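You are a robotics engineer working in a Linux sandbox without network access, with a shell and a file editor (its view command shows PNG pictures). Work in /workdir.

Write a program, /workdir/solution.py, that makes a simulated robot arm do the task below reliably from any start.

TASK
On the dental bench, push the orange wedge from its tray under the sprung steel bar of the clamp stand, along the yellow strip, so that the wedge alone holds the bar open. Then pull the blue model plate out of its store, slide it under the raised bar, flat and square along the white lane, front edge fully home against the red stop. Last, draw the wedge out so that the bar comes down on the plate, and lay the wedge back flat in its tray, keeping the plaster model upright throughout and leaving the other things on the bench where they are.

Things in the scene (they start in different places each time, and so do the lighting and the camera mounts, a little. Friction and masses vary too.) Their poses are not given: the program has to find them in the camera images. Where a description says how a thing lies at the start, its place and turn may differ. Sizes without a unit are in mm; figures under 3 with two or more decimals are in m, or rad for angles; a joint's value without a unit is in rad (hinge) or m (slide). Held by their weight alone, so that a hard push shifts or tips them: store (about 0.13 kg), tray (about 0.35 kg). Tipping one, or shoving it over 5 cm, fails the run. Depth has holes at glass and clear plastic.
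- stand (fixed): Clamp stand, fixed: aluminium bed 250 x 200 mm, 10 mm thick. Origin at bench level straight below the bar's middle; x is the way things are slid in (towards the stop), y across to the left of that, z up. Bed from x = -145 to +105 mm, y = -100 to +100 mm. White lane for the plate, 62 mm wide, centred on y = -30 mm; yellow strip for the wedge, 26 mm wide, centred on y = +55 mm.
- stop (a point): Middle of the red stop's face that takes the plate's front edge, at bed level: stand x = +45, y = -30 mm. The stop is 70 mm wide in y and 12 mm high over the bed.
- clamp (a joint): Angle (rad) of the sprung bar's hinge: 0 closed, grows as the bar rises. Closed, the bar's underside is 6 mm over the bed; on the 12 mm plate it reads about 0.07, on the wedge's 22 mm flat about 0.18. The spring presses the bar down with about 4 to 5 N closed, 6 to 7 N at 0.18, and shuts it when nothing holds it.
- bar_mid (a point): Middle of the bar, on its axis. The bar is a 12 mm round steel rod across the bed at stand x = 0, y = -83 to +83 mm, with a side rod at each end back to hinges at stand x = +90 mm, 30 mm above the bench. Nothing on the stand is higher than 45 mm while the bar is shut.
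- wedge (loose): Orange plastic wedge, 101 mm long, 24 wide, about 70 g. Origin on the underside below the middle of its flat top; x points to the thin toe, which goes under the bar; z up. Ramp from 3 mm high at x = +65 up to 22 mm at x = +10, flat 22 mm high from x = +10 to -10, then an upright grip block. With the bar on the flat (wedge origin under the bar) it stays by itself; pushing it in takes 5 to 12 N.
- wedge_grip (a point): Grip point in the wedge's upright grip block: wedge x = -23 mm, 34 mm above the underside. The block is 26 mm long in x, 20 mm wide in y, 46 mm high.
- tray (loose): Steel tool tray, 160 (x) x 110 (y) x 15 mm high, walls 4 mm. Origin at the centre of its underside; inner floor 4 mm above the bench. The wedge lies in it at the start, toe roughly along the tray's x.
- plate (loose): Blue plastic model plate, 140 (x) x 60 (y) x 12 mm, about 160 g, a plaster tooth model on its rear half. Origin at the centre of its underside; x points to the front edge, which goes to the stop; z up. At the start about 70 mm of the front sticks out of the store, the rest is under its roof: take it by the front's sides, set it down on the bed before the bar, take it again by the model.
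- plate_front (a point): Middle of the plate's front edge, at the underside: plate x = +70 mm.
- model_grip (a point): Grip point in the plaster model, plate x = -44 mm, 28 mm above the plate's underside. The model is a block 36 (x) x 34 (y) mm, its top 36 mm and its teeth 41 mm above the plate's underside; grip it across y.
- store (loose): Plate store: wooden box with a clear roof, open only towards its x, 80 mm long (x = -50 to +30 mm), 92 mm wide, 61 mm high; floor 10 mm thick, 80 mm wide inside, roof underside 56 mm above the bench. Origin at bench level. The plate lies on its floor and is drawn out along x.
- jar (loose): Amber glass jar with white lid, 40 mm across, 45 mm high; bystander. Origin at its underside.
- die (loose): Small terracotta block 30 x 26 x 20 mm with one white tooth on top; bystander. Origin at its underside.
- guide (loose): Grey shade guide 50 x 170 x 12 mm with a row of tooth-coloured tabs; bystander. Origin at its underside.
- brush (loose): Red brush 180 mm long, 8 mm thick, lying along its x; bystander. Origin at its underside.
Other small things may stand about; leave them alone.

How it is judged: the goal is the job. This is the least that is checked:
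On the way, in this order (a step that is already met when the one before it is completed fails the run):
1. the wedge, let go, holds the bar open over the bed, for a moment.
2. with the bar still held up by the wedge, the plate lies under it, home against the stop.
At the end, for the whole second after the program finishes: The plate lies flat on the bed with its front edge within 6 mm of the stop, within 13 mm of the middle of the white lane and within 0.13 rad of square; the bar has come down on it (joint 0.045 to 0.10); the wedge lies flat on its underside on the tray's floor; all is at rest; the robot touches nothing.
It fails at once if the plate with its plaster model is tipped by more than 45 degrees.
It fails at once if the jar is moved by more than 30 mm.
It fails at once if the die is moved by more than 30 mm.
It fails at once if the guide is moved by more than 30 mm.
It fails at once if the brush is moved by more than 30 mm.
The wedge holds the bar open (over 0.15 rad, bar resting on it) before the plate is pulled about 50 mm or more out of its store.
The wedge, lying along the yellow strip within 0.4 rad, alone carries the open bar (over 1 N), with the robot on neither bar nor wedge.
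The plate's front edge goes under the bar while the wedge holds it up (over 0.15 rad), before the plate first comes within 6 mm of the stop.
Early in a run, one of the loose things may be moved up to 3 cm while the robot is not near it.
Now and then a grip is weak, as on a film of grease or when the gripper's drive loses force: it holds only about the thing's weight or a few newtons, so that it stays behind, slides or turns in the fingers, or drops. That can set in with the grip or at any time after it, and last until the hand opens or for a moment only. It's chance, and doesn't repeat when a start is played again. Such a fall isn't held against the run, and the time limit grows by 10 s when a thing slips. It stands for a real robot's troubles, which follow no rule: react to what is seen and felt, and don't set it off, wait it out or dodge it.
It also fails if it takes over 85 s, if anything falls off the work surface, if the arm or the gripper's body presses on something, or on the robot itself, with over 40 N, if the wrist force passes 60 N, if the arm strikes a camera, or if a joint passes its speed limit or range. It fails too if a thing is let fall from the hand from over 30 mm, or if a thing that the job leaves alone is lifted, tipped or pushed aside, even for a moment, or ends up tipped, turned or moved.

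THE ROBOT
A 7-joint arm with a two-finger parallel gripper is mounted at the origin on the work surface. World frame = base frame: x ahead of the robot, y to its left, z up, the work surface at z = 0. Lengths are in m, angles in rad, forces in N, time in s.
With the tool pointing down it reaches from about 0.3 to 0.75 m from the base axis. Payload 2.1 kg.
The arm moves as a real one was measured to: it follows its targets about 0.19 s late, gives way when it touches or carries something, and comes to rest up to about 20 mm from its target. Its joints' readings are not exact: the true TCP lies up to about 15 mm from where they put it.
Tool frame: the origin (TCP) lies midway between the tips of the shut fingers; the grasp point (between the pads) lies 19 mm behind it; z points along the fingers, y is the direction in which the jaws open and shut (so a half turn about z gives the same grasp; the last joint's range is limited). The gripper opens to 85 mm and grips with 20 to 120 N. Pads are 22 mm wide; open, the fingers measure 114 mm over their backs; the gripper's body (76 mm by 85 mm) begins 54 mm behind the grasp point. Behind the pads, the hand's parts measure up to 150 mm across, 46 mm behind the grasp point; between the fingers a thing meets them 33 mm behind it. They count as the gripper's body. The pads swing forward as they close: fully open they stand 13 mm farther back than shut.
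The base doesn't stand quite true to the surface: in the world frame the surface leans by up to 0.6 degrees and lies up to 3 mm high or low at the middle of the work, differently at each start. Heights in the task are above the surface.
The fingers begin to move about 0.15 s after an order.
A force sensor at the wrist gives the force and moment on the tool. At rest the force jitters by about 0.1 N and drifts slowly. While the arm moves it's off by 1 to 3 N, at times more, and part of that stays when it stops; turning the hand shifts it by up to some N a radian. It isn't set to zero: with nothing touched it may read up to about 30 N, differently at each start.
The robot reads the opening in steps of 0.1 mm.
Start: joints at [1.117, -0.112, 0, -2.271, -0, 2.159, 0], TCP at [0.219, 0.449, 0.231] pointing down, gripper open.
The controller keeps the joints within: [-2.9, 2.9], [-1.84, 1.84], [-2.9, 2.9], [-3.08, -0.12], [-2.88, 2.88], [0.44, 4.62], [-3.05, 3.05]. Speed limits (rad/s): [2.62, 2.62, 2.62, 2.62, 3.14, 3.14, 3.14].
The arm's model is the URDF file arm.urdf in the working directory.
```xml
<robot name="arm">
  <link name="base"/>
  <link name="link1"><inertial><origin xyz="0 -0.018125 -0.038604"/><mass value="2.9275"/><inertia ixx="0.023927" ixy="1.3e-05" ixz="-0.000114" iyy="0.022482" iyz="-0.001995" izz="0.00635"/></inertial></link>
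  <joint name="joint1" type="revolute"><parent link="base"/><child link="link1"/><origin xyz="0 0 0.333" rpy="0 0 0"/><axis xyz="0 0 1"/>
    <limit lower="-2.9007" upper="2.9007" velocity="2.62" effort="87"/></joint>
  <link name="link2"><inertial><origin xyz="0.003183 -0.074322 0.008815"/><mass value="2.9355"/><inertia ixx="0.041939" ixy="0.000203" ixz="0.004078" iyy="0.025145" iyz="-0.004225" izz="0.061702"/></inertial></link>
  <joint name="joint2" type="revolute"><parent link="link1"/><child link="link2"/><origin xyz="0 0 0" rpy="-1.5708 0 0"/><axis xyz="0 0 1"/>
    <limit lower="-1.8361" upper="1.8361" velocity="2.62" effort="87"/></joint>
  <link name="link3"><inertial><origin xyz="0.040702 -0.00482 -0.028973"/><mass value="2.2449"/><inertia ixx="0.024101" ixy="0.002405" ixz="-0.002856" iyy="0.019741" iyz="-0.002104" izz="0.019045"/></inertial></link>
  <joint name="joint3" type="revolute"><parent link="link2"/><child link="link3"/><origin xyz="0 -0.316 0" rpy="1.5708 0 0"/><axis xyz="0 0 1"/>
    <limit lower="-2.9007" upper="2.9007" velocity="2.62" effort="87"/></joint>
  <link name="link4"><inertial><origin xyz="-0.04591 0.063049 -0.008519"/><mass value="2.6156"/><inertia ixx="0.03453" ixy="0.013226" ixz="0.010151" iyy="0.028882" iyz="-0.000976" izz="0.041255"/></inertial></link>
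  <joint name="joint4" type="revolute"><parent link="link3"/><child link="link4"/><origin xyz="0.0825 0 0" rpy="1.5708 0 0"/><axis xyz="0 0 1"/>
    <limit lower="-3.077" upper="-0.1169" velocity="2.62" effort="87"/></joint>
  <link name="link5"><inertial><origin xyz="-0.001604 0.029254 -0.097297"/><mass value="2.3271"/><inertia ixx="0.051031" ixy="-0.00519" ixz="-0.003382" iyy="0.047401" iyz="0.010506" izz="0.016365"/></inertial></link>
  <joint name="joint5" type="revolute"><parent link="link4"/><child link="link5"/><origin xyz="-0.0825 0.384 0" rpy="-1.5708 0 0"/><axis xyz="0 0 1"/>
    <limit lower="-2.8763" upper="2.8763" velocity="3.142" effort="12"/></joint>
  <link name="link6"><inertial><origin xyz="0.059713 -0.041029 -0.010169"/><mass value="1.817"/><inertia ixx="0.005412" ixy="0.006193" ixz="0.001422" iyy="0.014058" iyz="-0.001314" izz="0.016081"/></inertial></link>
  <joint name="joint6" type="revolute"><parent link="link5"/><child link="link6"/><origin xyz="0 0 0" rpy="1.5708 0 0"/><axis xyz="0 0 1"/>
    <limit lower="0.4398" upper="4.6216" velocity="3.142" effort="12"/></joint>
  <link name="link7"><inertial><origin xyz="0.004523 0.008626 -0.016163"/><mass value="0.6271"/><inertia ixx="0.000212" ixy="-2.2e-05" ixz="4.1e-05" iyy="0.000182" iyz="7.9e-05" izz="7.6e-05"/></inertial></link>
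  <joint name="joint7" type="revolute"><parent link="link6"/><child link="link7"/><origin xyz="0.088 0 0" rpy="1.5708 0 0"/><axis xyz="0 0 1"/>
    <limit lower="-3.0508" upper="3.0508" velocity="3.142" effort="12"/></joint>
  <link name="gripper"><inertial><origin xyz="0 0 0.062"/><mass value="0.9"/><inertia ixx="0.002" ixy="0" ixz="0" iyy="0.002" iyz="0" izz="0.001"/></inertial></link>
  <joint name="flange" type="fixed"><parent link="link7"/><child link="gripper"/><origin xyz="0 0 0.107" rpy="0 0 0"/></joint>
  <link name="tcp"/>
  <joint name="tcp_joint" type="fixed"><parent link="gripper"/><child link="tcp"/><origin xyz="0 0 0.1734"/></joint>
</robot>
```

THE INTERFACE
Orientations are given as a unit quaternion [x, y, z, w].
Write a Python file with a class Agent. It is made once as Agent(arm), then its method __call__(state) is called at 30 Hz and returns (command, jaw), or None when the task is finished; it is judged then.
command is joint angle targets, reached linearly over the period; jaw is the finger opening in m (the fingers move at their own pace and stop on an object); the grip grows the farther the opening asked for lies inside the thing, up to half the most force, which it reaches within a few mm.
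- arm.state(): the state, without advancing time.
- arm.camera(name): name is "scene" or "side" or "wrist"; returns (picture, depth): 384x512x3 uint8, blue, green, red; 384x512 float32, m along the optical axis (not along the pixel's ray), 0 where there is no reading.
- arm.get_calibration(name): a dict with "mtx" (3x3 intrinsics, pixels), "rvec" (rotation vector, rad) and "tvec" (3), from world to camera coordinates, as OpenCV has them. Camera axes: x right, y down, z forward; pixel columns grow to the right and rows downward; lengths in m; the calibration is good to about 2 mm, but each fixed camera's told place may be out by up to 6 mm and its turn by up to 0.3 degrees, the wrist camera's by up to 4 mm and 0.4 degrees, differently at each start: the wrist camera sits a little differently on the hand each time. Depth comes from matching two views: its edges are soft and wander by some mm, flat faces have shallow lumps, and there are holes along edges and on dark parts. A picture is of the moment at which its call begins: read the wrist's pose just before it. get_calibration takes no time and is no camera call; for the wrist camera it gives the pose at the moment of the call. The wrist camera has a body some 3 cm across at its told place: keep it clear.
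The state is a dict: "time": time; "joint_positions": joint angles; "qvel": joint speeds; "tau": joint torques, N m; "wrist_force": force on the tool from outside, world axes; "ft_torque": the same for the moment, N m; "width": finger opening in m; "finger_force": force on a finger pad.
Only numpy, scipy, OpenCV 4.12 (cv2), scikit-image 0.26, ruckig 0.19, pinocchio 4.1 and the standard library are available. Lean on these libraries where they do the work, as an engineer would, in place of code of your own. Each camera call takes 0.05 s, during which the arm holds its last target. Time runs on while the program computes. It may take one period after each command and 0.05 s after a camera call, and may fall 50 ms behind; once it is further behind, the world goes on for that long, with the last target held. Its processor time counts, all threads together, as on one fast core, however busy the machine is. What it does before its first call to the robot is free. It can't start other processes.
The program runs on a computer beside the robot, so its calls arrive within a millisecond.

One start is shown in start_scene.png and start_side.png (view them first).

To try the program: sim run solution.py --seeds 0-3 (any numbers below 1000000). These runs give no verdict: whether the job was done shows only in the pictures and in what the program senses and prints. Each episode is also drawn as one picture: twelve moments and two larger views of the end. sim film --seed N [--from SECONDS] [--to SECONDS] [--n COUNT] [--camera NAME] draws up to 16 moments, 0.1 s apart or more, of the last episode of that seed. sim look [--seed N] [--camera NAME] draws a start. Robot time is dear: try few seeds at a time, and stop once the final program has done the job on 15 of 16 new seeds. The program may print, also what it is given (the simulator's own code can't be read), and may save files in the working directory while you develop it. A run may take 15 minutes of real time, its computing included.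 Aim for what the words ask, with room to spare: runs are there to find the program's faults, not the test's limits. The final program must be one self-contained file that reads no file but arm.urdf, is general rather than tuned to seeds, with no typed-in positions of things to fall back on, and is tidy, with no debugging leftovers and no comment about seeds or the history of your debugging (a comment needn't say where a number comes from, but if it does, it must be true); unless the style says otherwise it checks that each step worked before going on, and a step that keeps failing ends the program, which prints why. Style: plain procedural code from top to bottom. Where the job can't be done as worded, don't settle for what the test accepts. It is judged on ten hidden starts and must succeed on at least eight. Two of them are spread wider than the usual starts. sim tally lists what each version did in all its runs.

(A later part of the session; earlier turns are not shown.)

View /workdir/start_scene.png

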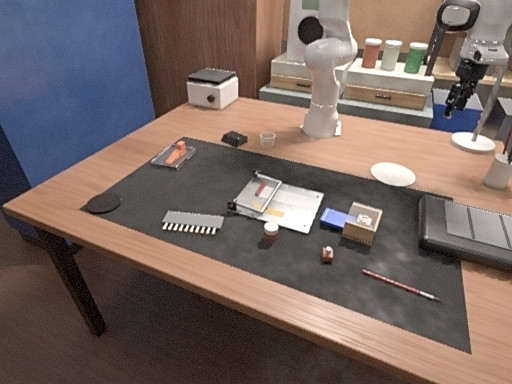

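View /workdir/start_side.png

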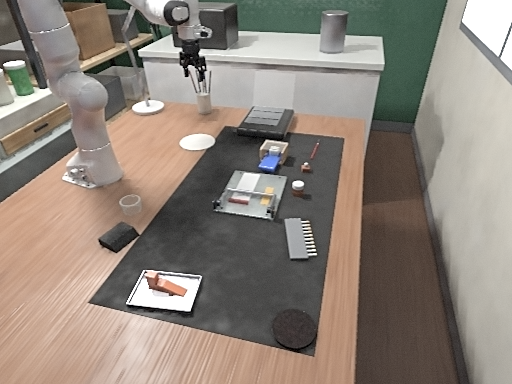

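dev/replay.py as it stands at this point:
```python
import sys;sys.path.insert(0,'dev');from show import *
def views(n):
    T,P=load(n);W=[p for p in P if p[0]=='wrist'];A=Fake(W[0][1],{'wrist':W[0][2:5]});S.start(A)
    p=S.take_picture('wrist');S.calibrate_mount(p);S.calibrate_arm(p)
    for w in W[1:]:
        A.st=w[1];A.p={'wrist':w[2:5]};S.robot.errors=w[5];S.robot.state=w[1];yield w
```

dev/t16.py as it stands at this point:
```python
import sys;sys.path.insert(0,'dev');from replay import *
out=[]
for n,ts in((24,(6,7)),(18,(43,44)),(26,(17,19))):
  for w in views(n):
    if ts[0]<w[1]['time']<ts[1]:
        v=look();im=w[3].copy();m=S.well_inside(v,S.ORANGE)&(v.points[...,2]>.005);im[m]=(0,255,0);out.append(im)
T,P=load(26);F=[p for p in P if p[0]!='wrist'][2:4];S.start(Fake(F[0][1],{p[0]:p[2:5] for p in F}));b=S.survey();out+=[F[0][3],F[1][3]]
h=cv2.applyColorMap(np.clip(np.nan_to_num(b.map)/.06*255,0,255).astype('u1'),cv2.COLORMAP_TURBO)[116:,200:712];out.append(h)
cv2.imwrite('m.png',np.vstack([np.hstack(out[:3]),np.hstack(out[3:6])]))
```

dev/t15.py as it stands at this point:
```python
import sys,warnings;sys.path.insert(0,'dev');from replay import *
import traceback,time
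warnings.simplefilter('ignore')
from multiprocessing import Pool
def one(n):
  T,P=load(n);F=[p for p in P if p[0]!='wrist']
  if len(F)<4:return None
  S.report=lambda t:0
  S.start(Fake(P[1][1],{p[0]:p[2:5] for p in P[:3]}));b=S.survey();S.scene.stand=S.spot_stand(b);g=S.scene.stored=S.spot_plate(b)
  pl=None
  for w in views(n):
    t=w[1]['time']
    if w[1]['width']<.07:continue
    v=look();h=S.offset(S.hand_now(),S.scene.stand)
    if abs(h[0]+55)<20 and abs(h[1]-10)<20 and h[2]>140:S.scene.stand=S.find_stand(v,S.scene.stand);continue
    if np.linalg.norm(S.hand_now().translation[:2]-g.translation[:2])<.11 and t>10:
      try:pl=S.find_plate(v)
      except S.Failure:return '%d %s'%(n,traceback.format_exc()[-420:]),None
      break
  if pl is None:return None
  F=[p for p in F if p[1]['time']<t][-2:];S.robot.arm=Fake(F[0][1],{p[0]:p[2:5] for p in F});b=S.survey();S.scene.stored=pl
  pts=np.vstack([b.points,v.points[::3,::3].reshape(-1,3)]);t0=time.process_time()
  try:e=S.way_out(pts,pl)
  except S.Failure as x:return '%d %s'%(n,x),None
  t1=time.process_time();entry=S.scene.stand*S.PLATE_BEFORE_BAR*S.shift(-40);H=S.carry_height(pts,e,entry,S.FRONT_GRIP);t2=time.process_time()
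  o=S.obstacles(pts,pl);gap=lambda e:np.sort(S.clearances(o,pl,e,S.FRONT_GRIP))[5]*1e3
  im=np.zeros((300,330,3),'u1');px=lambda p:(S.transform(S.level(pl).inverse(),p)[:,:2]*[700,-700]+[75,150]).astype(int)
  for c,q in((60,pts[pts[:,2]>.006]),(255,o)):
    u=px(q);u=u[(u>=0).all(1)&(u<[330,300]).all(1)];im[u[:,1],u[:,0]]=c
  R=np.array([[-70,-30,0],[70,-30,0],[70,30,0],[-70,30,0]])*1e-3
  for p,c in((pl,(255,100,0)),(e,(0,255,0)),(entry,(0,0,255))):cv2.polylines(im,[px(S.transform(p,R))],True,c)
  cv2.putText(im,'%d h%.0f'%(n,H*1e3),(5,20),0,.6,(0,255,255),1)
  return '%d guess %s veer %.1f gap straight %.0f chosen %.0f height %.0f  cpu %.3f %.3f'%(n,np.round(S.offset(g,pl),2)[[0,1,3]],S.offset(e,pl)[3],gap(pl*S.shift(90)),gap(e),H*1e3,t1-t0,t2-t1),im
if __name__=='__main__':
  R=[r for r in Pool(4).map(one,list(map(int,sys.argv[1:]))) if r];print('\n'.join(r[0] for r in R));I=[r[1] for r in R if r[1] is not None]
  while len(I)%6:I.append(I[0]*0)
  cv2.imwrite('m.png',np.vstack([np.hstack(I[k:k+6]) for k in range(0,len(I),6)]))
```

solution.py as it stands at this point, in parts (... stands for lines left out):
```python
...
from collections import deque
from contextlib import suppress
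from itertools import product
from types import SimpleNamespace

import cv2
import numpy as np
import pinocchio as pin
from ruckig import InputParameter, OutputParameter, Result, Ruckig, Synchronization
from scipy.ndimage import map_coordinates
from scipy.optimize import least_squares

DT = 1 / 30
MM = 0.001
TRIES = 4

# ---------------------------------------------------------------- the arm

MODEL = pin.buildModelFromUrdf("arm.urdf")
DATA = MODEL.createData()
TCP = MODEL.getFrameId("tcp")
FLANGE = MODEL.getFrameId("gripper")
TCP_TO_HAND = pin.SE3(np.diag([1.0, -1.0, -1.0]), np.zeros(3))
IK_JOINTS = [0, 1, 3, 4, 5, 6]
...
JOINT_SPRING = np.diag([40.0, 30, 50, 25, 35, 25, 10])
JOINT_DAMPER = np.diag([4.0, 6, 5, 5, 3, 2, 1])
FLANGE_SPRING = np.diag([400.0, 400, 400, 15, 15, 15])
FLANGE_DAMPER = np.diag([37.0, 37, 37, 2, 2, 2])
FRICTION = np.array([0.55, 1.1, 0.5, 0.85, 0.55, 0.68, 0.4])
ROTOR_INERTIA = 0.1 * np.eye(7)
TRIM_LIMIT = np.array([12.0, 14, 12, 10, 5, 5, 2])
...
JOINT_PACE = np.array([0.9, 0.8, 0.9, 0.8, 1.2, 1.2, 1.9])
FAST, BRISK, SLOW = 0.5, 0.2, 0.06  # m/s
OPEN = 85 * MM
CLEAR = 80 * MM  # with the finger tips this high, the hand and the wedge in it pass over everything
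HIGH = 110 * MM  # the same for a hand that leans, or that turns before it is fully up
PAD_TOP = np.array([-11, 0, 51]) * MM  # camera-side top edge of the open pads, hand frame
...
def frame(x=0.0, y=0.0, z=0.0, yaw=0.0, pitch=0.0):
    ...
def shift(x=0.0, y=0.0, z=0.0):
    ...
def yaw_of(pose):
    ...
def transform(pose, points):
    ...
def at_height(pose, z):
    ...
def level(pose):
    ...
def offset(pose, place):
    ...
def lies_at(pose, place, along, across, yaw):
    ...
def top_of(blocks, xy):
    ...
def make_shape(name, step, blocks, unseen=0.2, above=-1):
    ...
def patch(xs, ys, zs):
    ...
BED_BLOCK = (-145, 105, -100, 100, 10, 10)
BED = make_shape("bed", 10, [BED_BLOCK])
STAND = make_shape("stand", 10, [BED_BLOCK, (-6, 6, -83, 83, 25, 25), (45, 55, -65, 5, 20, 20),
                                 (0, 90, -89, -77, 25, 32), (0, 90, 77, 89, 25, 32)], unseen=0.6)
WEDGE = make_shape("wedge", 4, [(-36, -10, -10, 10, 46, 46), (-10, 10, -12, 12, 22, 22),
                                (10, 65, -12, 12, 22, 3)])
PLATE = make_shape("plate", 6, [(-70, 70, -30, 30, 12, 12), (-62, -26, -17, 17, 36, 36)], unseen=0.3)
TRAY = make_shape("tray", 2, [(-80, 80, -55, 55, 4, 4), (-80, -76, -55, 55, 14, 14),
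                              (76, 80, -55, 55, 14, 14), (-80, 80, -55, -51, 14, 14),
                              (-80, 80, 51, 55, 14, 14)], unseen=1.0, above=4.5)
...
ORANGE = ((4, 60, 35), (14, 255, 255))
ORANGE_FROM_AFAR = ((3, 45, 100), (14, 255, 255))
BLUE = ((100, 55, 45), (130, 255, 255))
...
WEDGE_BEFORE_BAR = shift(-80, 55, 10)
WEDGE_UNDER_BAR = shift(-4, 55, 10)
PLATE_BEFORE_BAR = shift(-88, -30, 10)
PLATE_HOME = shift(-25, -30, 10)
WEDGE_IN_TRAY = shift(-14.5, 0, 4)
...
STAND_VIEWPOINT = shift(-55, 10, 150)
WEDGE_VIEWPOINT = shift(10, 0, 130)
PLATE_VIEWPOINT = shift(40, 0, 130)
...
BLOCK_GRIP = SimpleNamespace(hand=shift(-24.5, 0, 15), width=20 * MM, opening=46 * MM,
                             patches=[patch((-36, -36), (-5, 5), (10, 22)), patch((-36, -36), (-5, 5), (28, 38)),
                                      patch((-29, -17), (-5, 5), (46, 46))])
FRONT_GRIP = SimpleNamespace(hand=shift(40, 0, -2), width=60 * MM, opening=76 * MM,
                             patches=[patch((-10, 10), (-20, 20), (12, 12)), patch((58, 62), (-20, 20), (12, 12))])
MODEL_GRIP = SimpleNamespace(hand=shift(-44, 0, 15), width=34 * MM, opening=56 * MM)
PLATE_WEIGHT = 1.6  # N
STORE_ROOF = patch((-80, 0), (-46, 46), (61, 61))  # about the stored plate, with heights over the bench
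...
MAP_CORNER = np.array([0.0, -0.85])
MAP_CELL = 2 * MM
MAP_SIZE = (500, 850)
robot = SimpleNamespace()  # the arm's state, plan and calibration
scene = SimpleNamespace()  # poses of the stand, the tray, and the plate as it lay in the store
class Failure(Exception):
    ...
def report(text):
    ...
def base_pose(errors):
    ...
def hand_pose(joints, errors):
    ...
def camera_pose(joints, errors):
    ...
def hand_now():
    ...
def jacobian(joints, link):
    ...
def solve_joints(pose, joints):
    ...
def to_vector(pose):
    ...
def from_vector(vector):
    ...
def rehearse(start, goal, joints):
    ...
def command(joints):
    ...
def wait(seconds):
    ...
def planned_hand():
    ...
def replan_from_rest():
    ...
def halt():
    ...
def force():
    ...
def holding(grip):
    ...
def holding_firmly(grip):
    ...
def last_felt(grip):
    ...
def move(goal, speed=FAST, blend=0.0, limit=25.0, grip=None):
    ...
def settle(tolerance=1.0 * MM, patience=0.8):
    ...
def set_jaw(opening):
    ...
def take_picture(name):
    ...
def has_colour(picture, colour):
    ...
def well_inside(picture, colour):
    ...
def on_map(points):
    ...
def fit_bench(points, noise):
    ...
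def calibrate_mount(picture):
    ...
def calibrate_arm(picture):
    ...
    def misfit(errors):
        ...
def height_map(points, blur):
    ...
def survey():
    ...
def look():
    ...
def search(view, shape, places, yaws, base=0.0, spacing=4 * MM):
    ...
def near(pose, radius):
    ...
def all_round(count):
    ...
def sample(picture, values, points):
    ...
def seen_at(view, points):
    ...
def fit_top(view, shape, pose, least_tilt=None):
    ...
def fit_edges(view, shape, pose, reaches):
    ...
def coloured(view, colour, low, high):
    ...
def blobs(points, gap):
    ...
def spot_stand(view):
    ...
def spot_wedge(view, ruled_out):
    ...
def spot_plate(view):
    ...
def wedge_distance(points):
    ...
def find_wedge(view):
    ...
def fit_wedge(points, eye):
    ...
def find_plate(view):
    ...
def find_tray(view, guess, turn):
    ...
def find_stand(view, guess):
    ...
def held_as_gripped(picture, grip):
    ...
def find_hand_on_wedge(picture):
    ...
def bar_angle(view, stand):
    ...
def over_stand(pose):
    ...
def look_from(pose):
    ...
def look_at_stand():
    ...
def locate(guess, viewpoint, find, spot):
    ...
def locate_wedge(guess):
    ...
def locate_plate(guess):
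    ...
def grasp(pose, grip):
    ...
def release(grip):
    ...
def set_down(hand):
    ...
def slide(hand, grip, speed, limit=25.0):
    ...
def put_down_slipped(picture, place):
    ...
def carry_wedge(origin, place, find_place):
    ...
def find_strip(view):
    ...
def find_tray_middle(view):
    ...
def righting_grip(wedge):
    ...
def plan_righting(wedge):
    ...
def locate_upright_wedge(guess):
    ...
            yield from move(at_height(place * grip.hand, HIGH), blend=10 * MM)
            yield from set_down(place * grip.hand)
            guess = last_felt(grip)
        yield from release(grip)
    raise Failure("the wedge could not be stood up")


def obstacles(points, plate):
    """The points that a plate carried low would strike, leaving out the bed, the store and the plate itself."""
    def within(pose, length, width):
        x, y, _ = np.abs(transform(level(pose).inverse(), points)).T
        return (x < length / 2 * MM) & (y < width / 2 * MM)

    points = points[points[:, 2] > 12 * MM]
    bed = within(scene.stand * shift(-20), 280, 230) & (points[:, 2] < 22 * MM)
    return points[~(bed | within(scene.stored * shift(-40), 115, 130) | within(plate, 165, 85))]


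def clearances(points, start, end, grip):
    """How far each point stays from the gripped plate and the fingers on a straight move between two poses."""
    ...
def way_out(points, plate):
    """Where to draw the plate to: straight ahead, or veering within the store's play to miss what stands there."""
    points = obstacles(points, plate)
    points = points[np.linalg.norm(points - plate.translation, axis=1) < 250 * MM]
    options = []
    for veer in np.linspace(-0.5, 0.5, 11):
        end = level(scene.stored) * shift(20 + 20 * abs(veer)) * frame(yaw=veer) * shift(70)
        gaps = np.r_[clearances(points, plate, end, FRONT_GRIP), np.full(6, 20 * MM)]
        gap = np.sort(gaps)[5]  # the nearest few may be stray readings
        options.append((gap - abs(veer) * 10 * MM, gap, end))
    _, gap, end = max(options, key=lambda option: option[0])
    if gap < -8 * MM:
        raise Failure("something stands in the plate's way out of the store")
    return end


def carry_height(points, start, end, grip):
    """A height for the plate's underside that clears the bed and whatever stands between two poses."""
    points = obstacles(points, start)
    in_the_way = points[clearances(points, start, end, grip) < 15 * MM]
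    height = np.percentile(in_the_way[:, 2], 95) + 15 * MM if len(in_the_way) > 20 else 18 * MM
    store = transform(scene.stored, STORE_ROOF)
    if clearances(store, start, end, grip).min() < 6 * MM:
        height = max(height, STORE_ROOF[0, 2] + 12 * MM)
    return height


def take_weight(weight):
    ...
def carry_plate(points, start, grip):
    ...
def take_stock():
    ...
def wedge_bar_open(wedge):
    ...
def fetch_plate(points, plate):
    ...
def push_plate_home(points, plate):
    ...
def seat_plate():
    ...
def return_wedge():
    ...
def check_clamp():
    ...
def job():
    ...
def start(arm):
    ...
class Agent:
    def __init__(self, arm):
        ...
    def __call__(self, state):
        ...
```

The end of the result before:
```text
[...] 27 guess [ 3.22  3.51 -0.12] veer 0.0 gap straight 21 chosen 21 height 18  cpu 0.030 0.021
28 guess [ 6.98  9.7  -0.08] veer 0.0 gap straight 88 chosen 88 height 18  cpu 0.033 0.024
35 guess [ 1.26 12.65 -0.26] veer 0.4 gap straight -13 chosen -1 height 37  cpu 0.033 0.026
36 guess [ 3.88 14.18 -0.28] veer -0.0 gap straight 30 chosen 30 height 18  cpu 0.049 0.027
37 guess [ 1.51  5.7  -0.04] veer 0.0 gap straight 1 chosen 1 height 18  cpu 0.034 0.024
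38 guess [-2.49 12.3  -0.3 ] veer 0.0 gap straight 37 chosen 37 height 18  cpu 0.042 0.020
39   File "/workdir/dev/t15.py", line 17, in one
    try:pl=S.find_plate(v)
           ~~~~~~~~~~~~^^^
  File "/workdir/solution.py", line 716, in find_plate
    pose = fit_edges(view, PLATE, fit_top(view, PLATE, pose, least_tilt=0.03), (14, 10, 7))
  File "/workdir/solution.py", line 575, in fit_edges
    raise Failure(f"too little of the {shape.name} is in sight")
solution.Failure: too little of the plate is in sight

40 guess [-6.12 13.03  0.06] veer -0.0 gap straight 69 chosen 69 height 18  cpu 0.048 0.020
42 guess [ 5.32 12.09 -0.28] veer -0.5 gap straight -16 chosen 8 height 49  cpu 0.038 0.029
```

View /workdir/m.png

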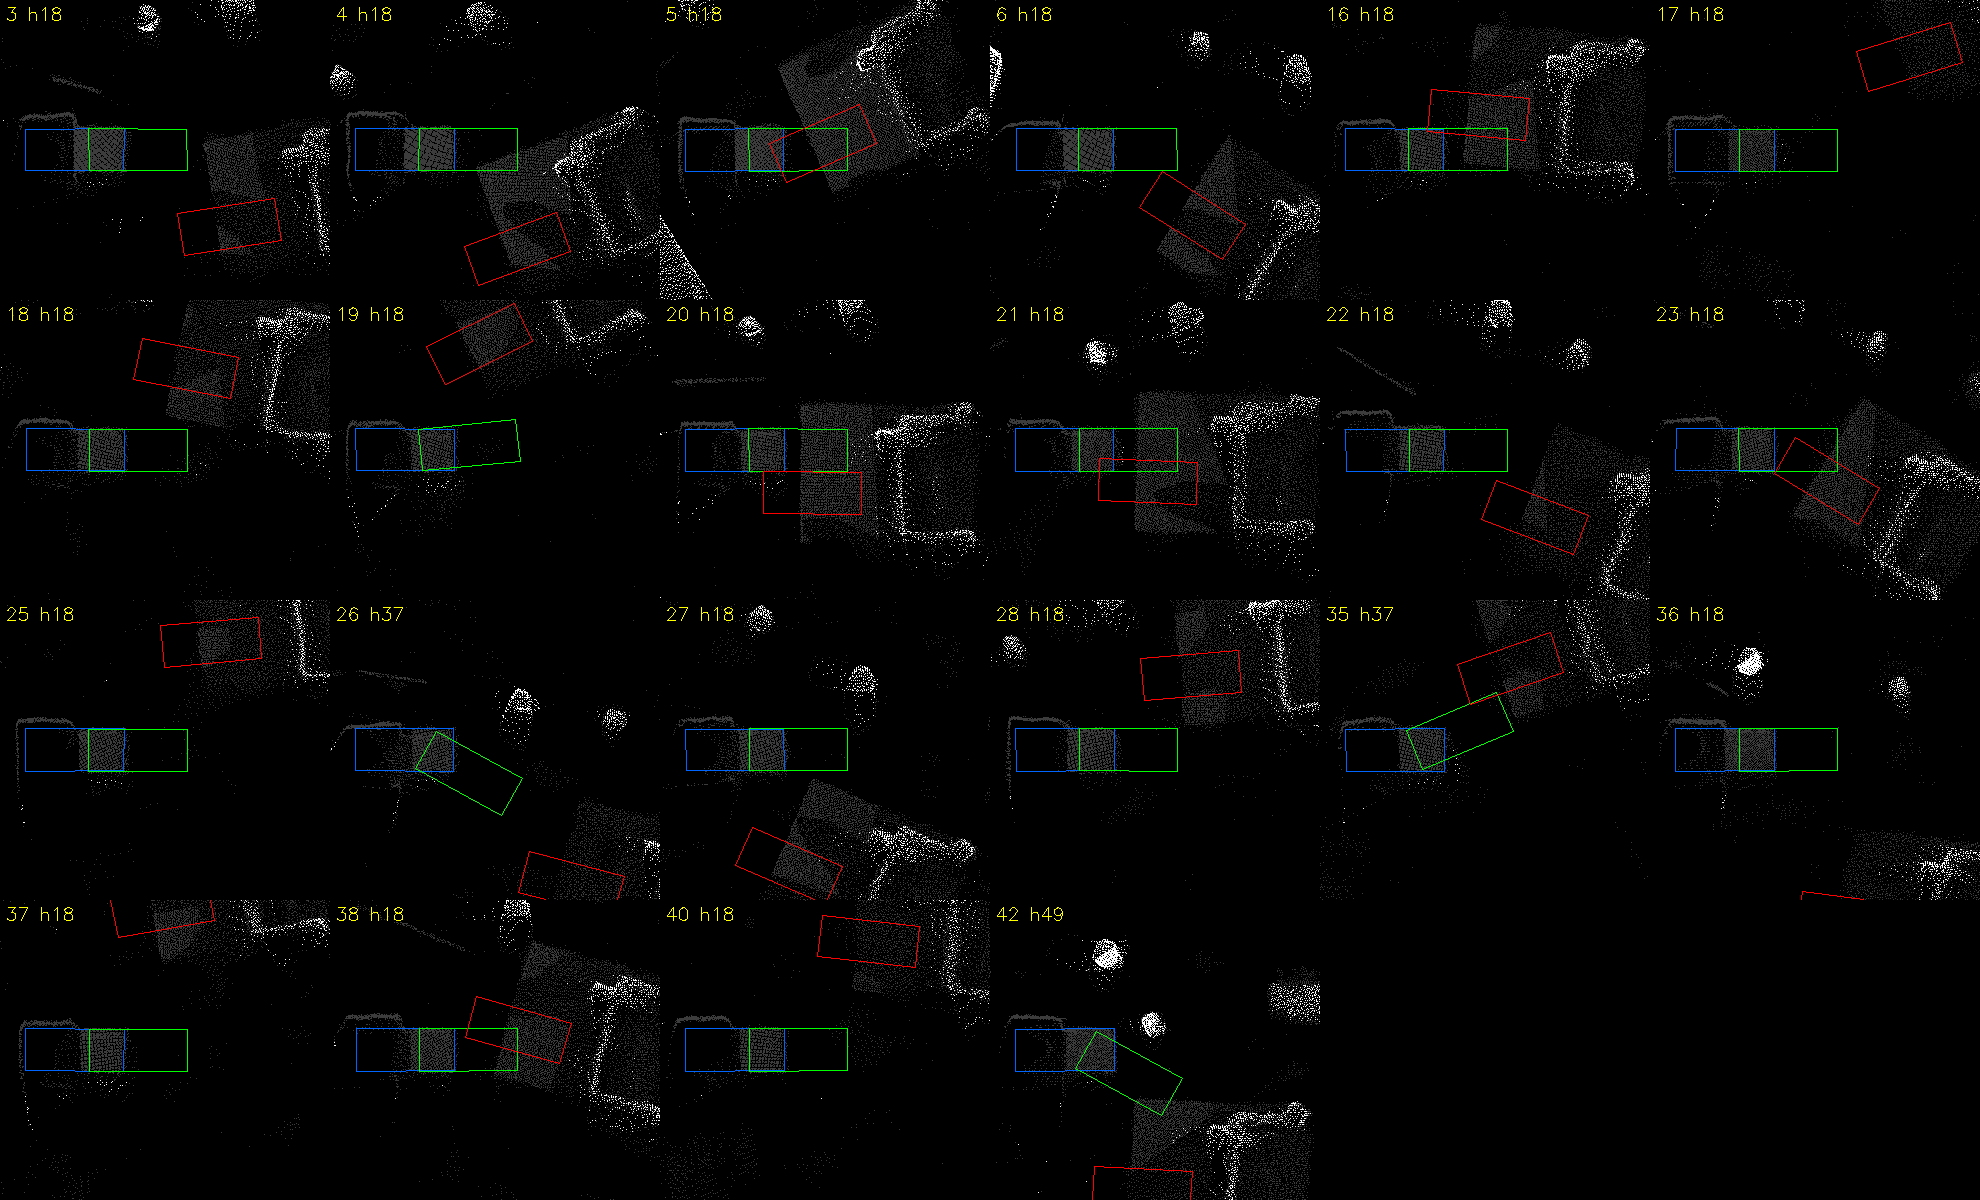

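```bash
cd /workdir && python3 - <<'E'
exec(open('dev/ed.py').read())
rep('''from scipy.optimize import least_squares
''','''from scipy.optimize import least_squares
from scipy.spatial import KDTree
''')
rep('''    points = points[points[:, 2] > 12 * MM]
    bed =''','''    points = points[(points[:, 2] > 12 * MM) & (np.linalg.norm(points - plate.translation, axis=1) < reach)]
    bed =''')
rep('''    return points[~(bed | within(scene.stored * shift(-40), 115, 130) | within(plate, 165, 85))]
''','''    points = points[~(bed | within(scene.stored * shift(-40), 115, 130) | within(plate, 170, 95))]
    return points[KDTree(points).query_ball_point(points, 7 * MM, return_length=True) > 7]  # strays are sparse
''')
rep("def obstacles(points, plate):","def obstacles(points, plate, reach):")
rep('''"""The points that a plate carried low would strike, leaving out the bed, the store and the plate itself."""''','''"""The points within reach that a plate carried low would strike, but for the bed, the store and itself."""''')
rep('''    points = obstacles(points, plate)
    points = points[np.linalg.norm(points - plate.translation, axis=1) < 250 * MM]
''','''    points = obstacles(points, plate, 220 * MM)
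''')
rep('''        gaps = np.r_[clearances(points, plate, end, FRONT_GRIP), np.full(6, 20 * MM)]
        gap = np.sort(gaps)[5]  # the nearest few may be stray readings
''','''        gap = clearances(points, plate, end, FRONT_GRIP).min(initial=15 * MM)
''')
rep("points = obstacles(points, start)","points = obstacles(points, start, np.linalg.norm(end.translation - start.translation) + 120 * MM)")
save()
E
sed -i 's/o=S.obstacles(pts,pl);gap=lambda e:np.sort(S.clearances(o,pl,e,S.FRONT_GRIP))\[5\]\*1e3/o=S.obstacles(pts,pl,.5);gap=lambda e:S.clearances(o,pl,e,S.FRONT_GRIP).min()*1e3/' dev/t15.py
OMP_NUM_THREADS=1 python3 dev/t15.py 2 3 4 5 6 16 17 18 19 20 21 22 23 25 26 27 28 35 36 37 38 40 42
cat > dev/t16.py <<'E'
import sys,warnings;sys.path.insert(0,'dev');from replay import *
warnings.simplefilter('ignore')
from multiprocessing import Pool
def one(n):
  T,P=load(n);L=[];S.report=lambda t:0
  S.start(Fake(P[1][1],{p[0]:p[2:5] for p in P[:3]}));b=S.survey();S.scene.stand=S.spot_stand(b);g=S.scene.stored=S.spot_plate(b)
  real=S.search;got=[]
  def spy(*a,**k):r=real(*a,**k);got.append(r);return r
  S.search=spy
  for w in views(n):
    t=w[1]['time']
    if w[1]['width']<.07:continue
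    v=look();h=S.offset(S.hand_now(),S.scene.stand)
    if abs(h[0]+55)<20 and abs(h[1]-10)<20 and h[2]>140:S.scene.stand=S.find_stand(v,S.scene.stand);continue
    if np.linalg.norm(S.hand_now().translation[:2]-g.translation[:2])<.11 and t>10:
      p0=v.points.copy();R=[];rng=np.random.default_rng(0)
      for k in range(12):
        d=S.frame(*rng.uniform(-.004,.004,2),0)*S.frame(*g.translation)*S.frame(yaw=rng.uniform(-.07,.07))*S.frame(*g.translation).inverse()
        u=S.SimpleNamespace(**vars(v));u.points=S.transform(d,p0);u.pose=d*v.pose
        try:r=pv(d.inverse()*S.find_plate(u))
        except S.Failure:r=np.full(4,np.nan)
        R.append(np.r_[r,pv(d.inverse()*got[-1])[[0,1,3]]])
      R=np.array(R);m=np.nanmedian(R,0);bad=~(np.abs(R[:,:4]-m[:4])<[2,2,2,.03]).all(1)
      L.append('%d %.1f bad %d %s %s'%(n,t,bad.sum(),m[:4],'\n'+str(R[bad]) if bad.any() else ''))
  S.search=real
  return '\n'.join(L)
if __name__=='__main__':print('\n'.join(x for x in Pool(4).map(one,list(map(int,sys.argv[1:]))) if x))
E
OMP_NUM_THREADS=1 python3 dev/t16.py 3 4 5 6 16 17 18 19 20 21 22 23 25 26 27 28 35 36 37 38 39 40 42
```

```text
3 guess [ 7.12 11.14 -0.1 ] veer 0.0 gap straight 70 chosen 70 height 18  cpu 0.069 0.041
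4 guess [-9.82 10.62 -0.22] veer 0.0 gap straight 52 chosen 52 height 18  cpu 0.039 0.027
5 guess [ 3.28 13.3  -0.14] veer -0.0 gap straight 48 chosen 48 height 18  cpu 0.060 0.024
6 guess [-3.83 -0.61 -0.09] veer 0.0 gap straight 37 chosen 37 height 18  cpu 0.064 0.035
16 guess [ 3.76  9.91 -0.24] veer -0.0 gap straight 72 chosen 72 height 18  cpu 0.050 0.025
17 guess [ 7.98 13.14 -0.15] veer -0.0 gap straight 72 chosen 72 height 18  cpu 0.045 0.029
18 guess [ 0.04 10.66 -0.13] veer 0.0 gap straight 46 chosen 46 height 18  cpu 0.061 0.027
19 guess [ 3.92  4.3  -0.04] veer 0.0 gap straight 112 chosen 112 height 18  cpu 0.033 0.024
20 guess [ 4.72  6.27 -0.22] veer -0.0 gap straight 41 chosen 41 height 18  cpu 0.052 0.025
21 guess [ 3.99  8.65 -0.09] veer 0.0 gap straight 51 chosen 51 height 18  cpu 0.041 0.024
22 guess [-4.35 11.19 -0.22] veer 0.0 gap straight 68 chosen 68 height 18  cpu 0.058 0.030
23 guess [-4.49 14.58 -0.29] veer 0.0 gap straight 84 chosen 84 height 18  cpu 0.035 0.020
25 guess [ 5.5   4.6  -0.18] veer 0.0 gap straight 83 chosen 83 height 18  cpu 0.051 0.032
26 guess [-3.02 -2.5  -0.11] veer -0.1 gap straight 10 chosen 22 height 18  cpu 0.061 0.045
27 guess [ 3.22  3.51 -0.12] veer 0.0 gap straight 37 chosen 37 height 18  cpu 0.042 0.030
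28 guess [ 6.98  9.7  -0.08] veer 0.0 gap straight 91 chosen 91 height 18  cpu 0.038 0.023
35 guess [ 1.26 12.65 -0.26] veer -0.0 gap straight 119 chosen 119 height 18  cpu 0.038 0.025
36 guess [ 3.88 14.18 -0.28] veer -0.0 gap straight 57 chosen 57 height 18  cpu 0.061 0.049
37 guess [ 1.51  5.7  -0.04] veer 0.0 gap straight 121 chosen 121 height 18  cpu 0.036 0.025
38 guess [-2.49 12.3  -0.3 ] veer 0.0 gap straight 70 chosen 70 height 18  cpu 0.051 0.026
40 guess [-6.12 13.03  0.06] veer -0.0 gap straight 74 chosen 74 height 18  cpu 0.048 0.029
42 guess [ 5.32 12.09 -0.28] veer -0.5 gap straight -16 chosen 8 height 18  cpu 0.054 0.039
3 16.3 bad 0 [553.242 268.908   9.318  -1.591] 
4 16.6 bad 0 [652.953 180.997   9.118  -1.989] 
5 16.5 bad 0 [569.096 278.406   9.229  -2.104] 
6 16.4 bad 0 [514.818 292.045   9.47   -1.148] 
16 16.4 bad 1 [502.286 242.071   9.35   -1.648] 
[[    nan     nan     nan     nan 499.421 229.023  -1.637]]
16 17.1 bad 1 [501.786 242.352   9.395  -1.642] 
[[    nan     nan     nan     nan 499.421 229.023  -1.637]]
17 18.1 bad 1 [425.492 249.034   9.336  -2.116] 
[[    nan     nan     nan     nan 420.4   236.625  -2.156]]
18 16.4 bad 1 [527.375 300.868   9.439  -1.496] 
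[[    nan     nan     nan     nan 531.154 288.52   -1.52 ]]
19 16.9 bad 2 [431.115 206.351   9.451  -1.857] 
[[    nan     nan     nan     nan 426.787 190.783  -1.853]
 [    nan     nan     nan     nan 427.927 190.643  -1.854]]
20 17.1 bad 2 [620.582 266.109   9.529  -1.801] 
[[    nan     nan     nan     nan 615.505 254.067  -1.759]
 [    nan     nan     nan     nan 617.    252.858  -1.763]]
21 17.1 bad 0 [582.844 209.541   9.511  -1.62 ] 
22 16.3 bad 3 [538.285 257.755   9.089  -1.287] 
[[    nan     nan     nan     nan 543.031 246.192  -1.315]
 [    nan     nan     nan     nan 542.478 245.125  -1.315]
 [    nan     nan     nan     nan 543.536 244.647  -1.389]]
23 16.1 bad 1 [520.72  198.656   9.364  -1.211] 
[[    nan     nan     nan     nan 528.339 185.51   -1.245]]
25 18.5 bad 2 [523.695 248.562   9.354  -1.86 ] 
[[    nan     nan     nan     nan 519.388 233.891  -1.89 ]
 [    nan     nan     nan     nan 518.396 235.58   -1.806]]
26 18.2 bad 0 [627.335 296.207   9.432  -1.24 ] 
27 17.2 bad 1 [566.628 153.672   9.352  -1.159] 
[[    nan     nan     nan     nan 570.299 140.957  -1.117]]
28 19.2 bad 0 [580.021 191.881   9.429  -1.861] 
35 16.6 bad 3 [407.085 204.968   9.533  -1.675] 
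[[    nan     nan     nan     nan 406.765 190.896  -1.722]
 [    nan     nan     nan     nan 403.905 190.843  -1.592]
 [    nan     nan     nan     nan 403.003 192.029  -1.651]]
36 18.2 bad 5 [629.978 246.966   9.298  -1.368] 
[[634.926 249.533   9.3    -1.482 631.198 240.97   -1.376]
 [635.165 249.524   9.084  -1.484 631.399 238.244  -1.367]
 [634.95  249.489   9.259  -1.483 629.725 243.631  -1.374]
 [635.216 249.544   9.054  -1.485 630.567 244.169  -1.389]
 [635.24  249.686   9.057  -1.486 630.397 239.417  -1.413]]
37 18.7 bad 0 [429.101 216.819   9.583  -1.883] 
38 17.4 bad 0 [520.248 269.819   9.151  -1.347] 
39 17.9 bad 2 [426.976 214.847   9.253  -1.709] 
[[    nan     nan     nan     nan 425.106 199.975  -1.763]
 [    nan     nan     nan     nan 424.849 200.417  -1.734]]
39 22.8 bad 0 [428.816 214.542   9.296  -1.721] 
40 17.3 bad 2 [435.021 285.235   9.247  -1.683] 
[[    nan     nan     nan     nan 430.775 271.397  -1.636]
 [    nan     nan     nan     nan 435.751 270.784  -1.723]]
40 24.2 bad 0 [426.162 195.438  -0.572  -1.695] 
42 17.4 bad 0 [659.415 175.703   9.221  -1.365]
```

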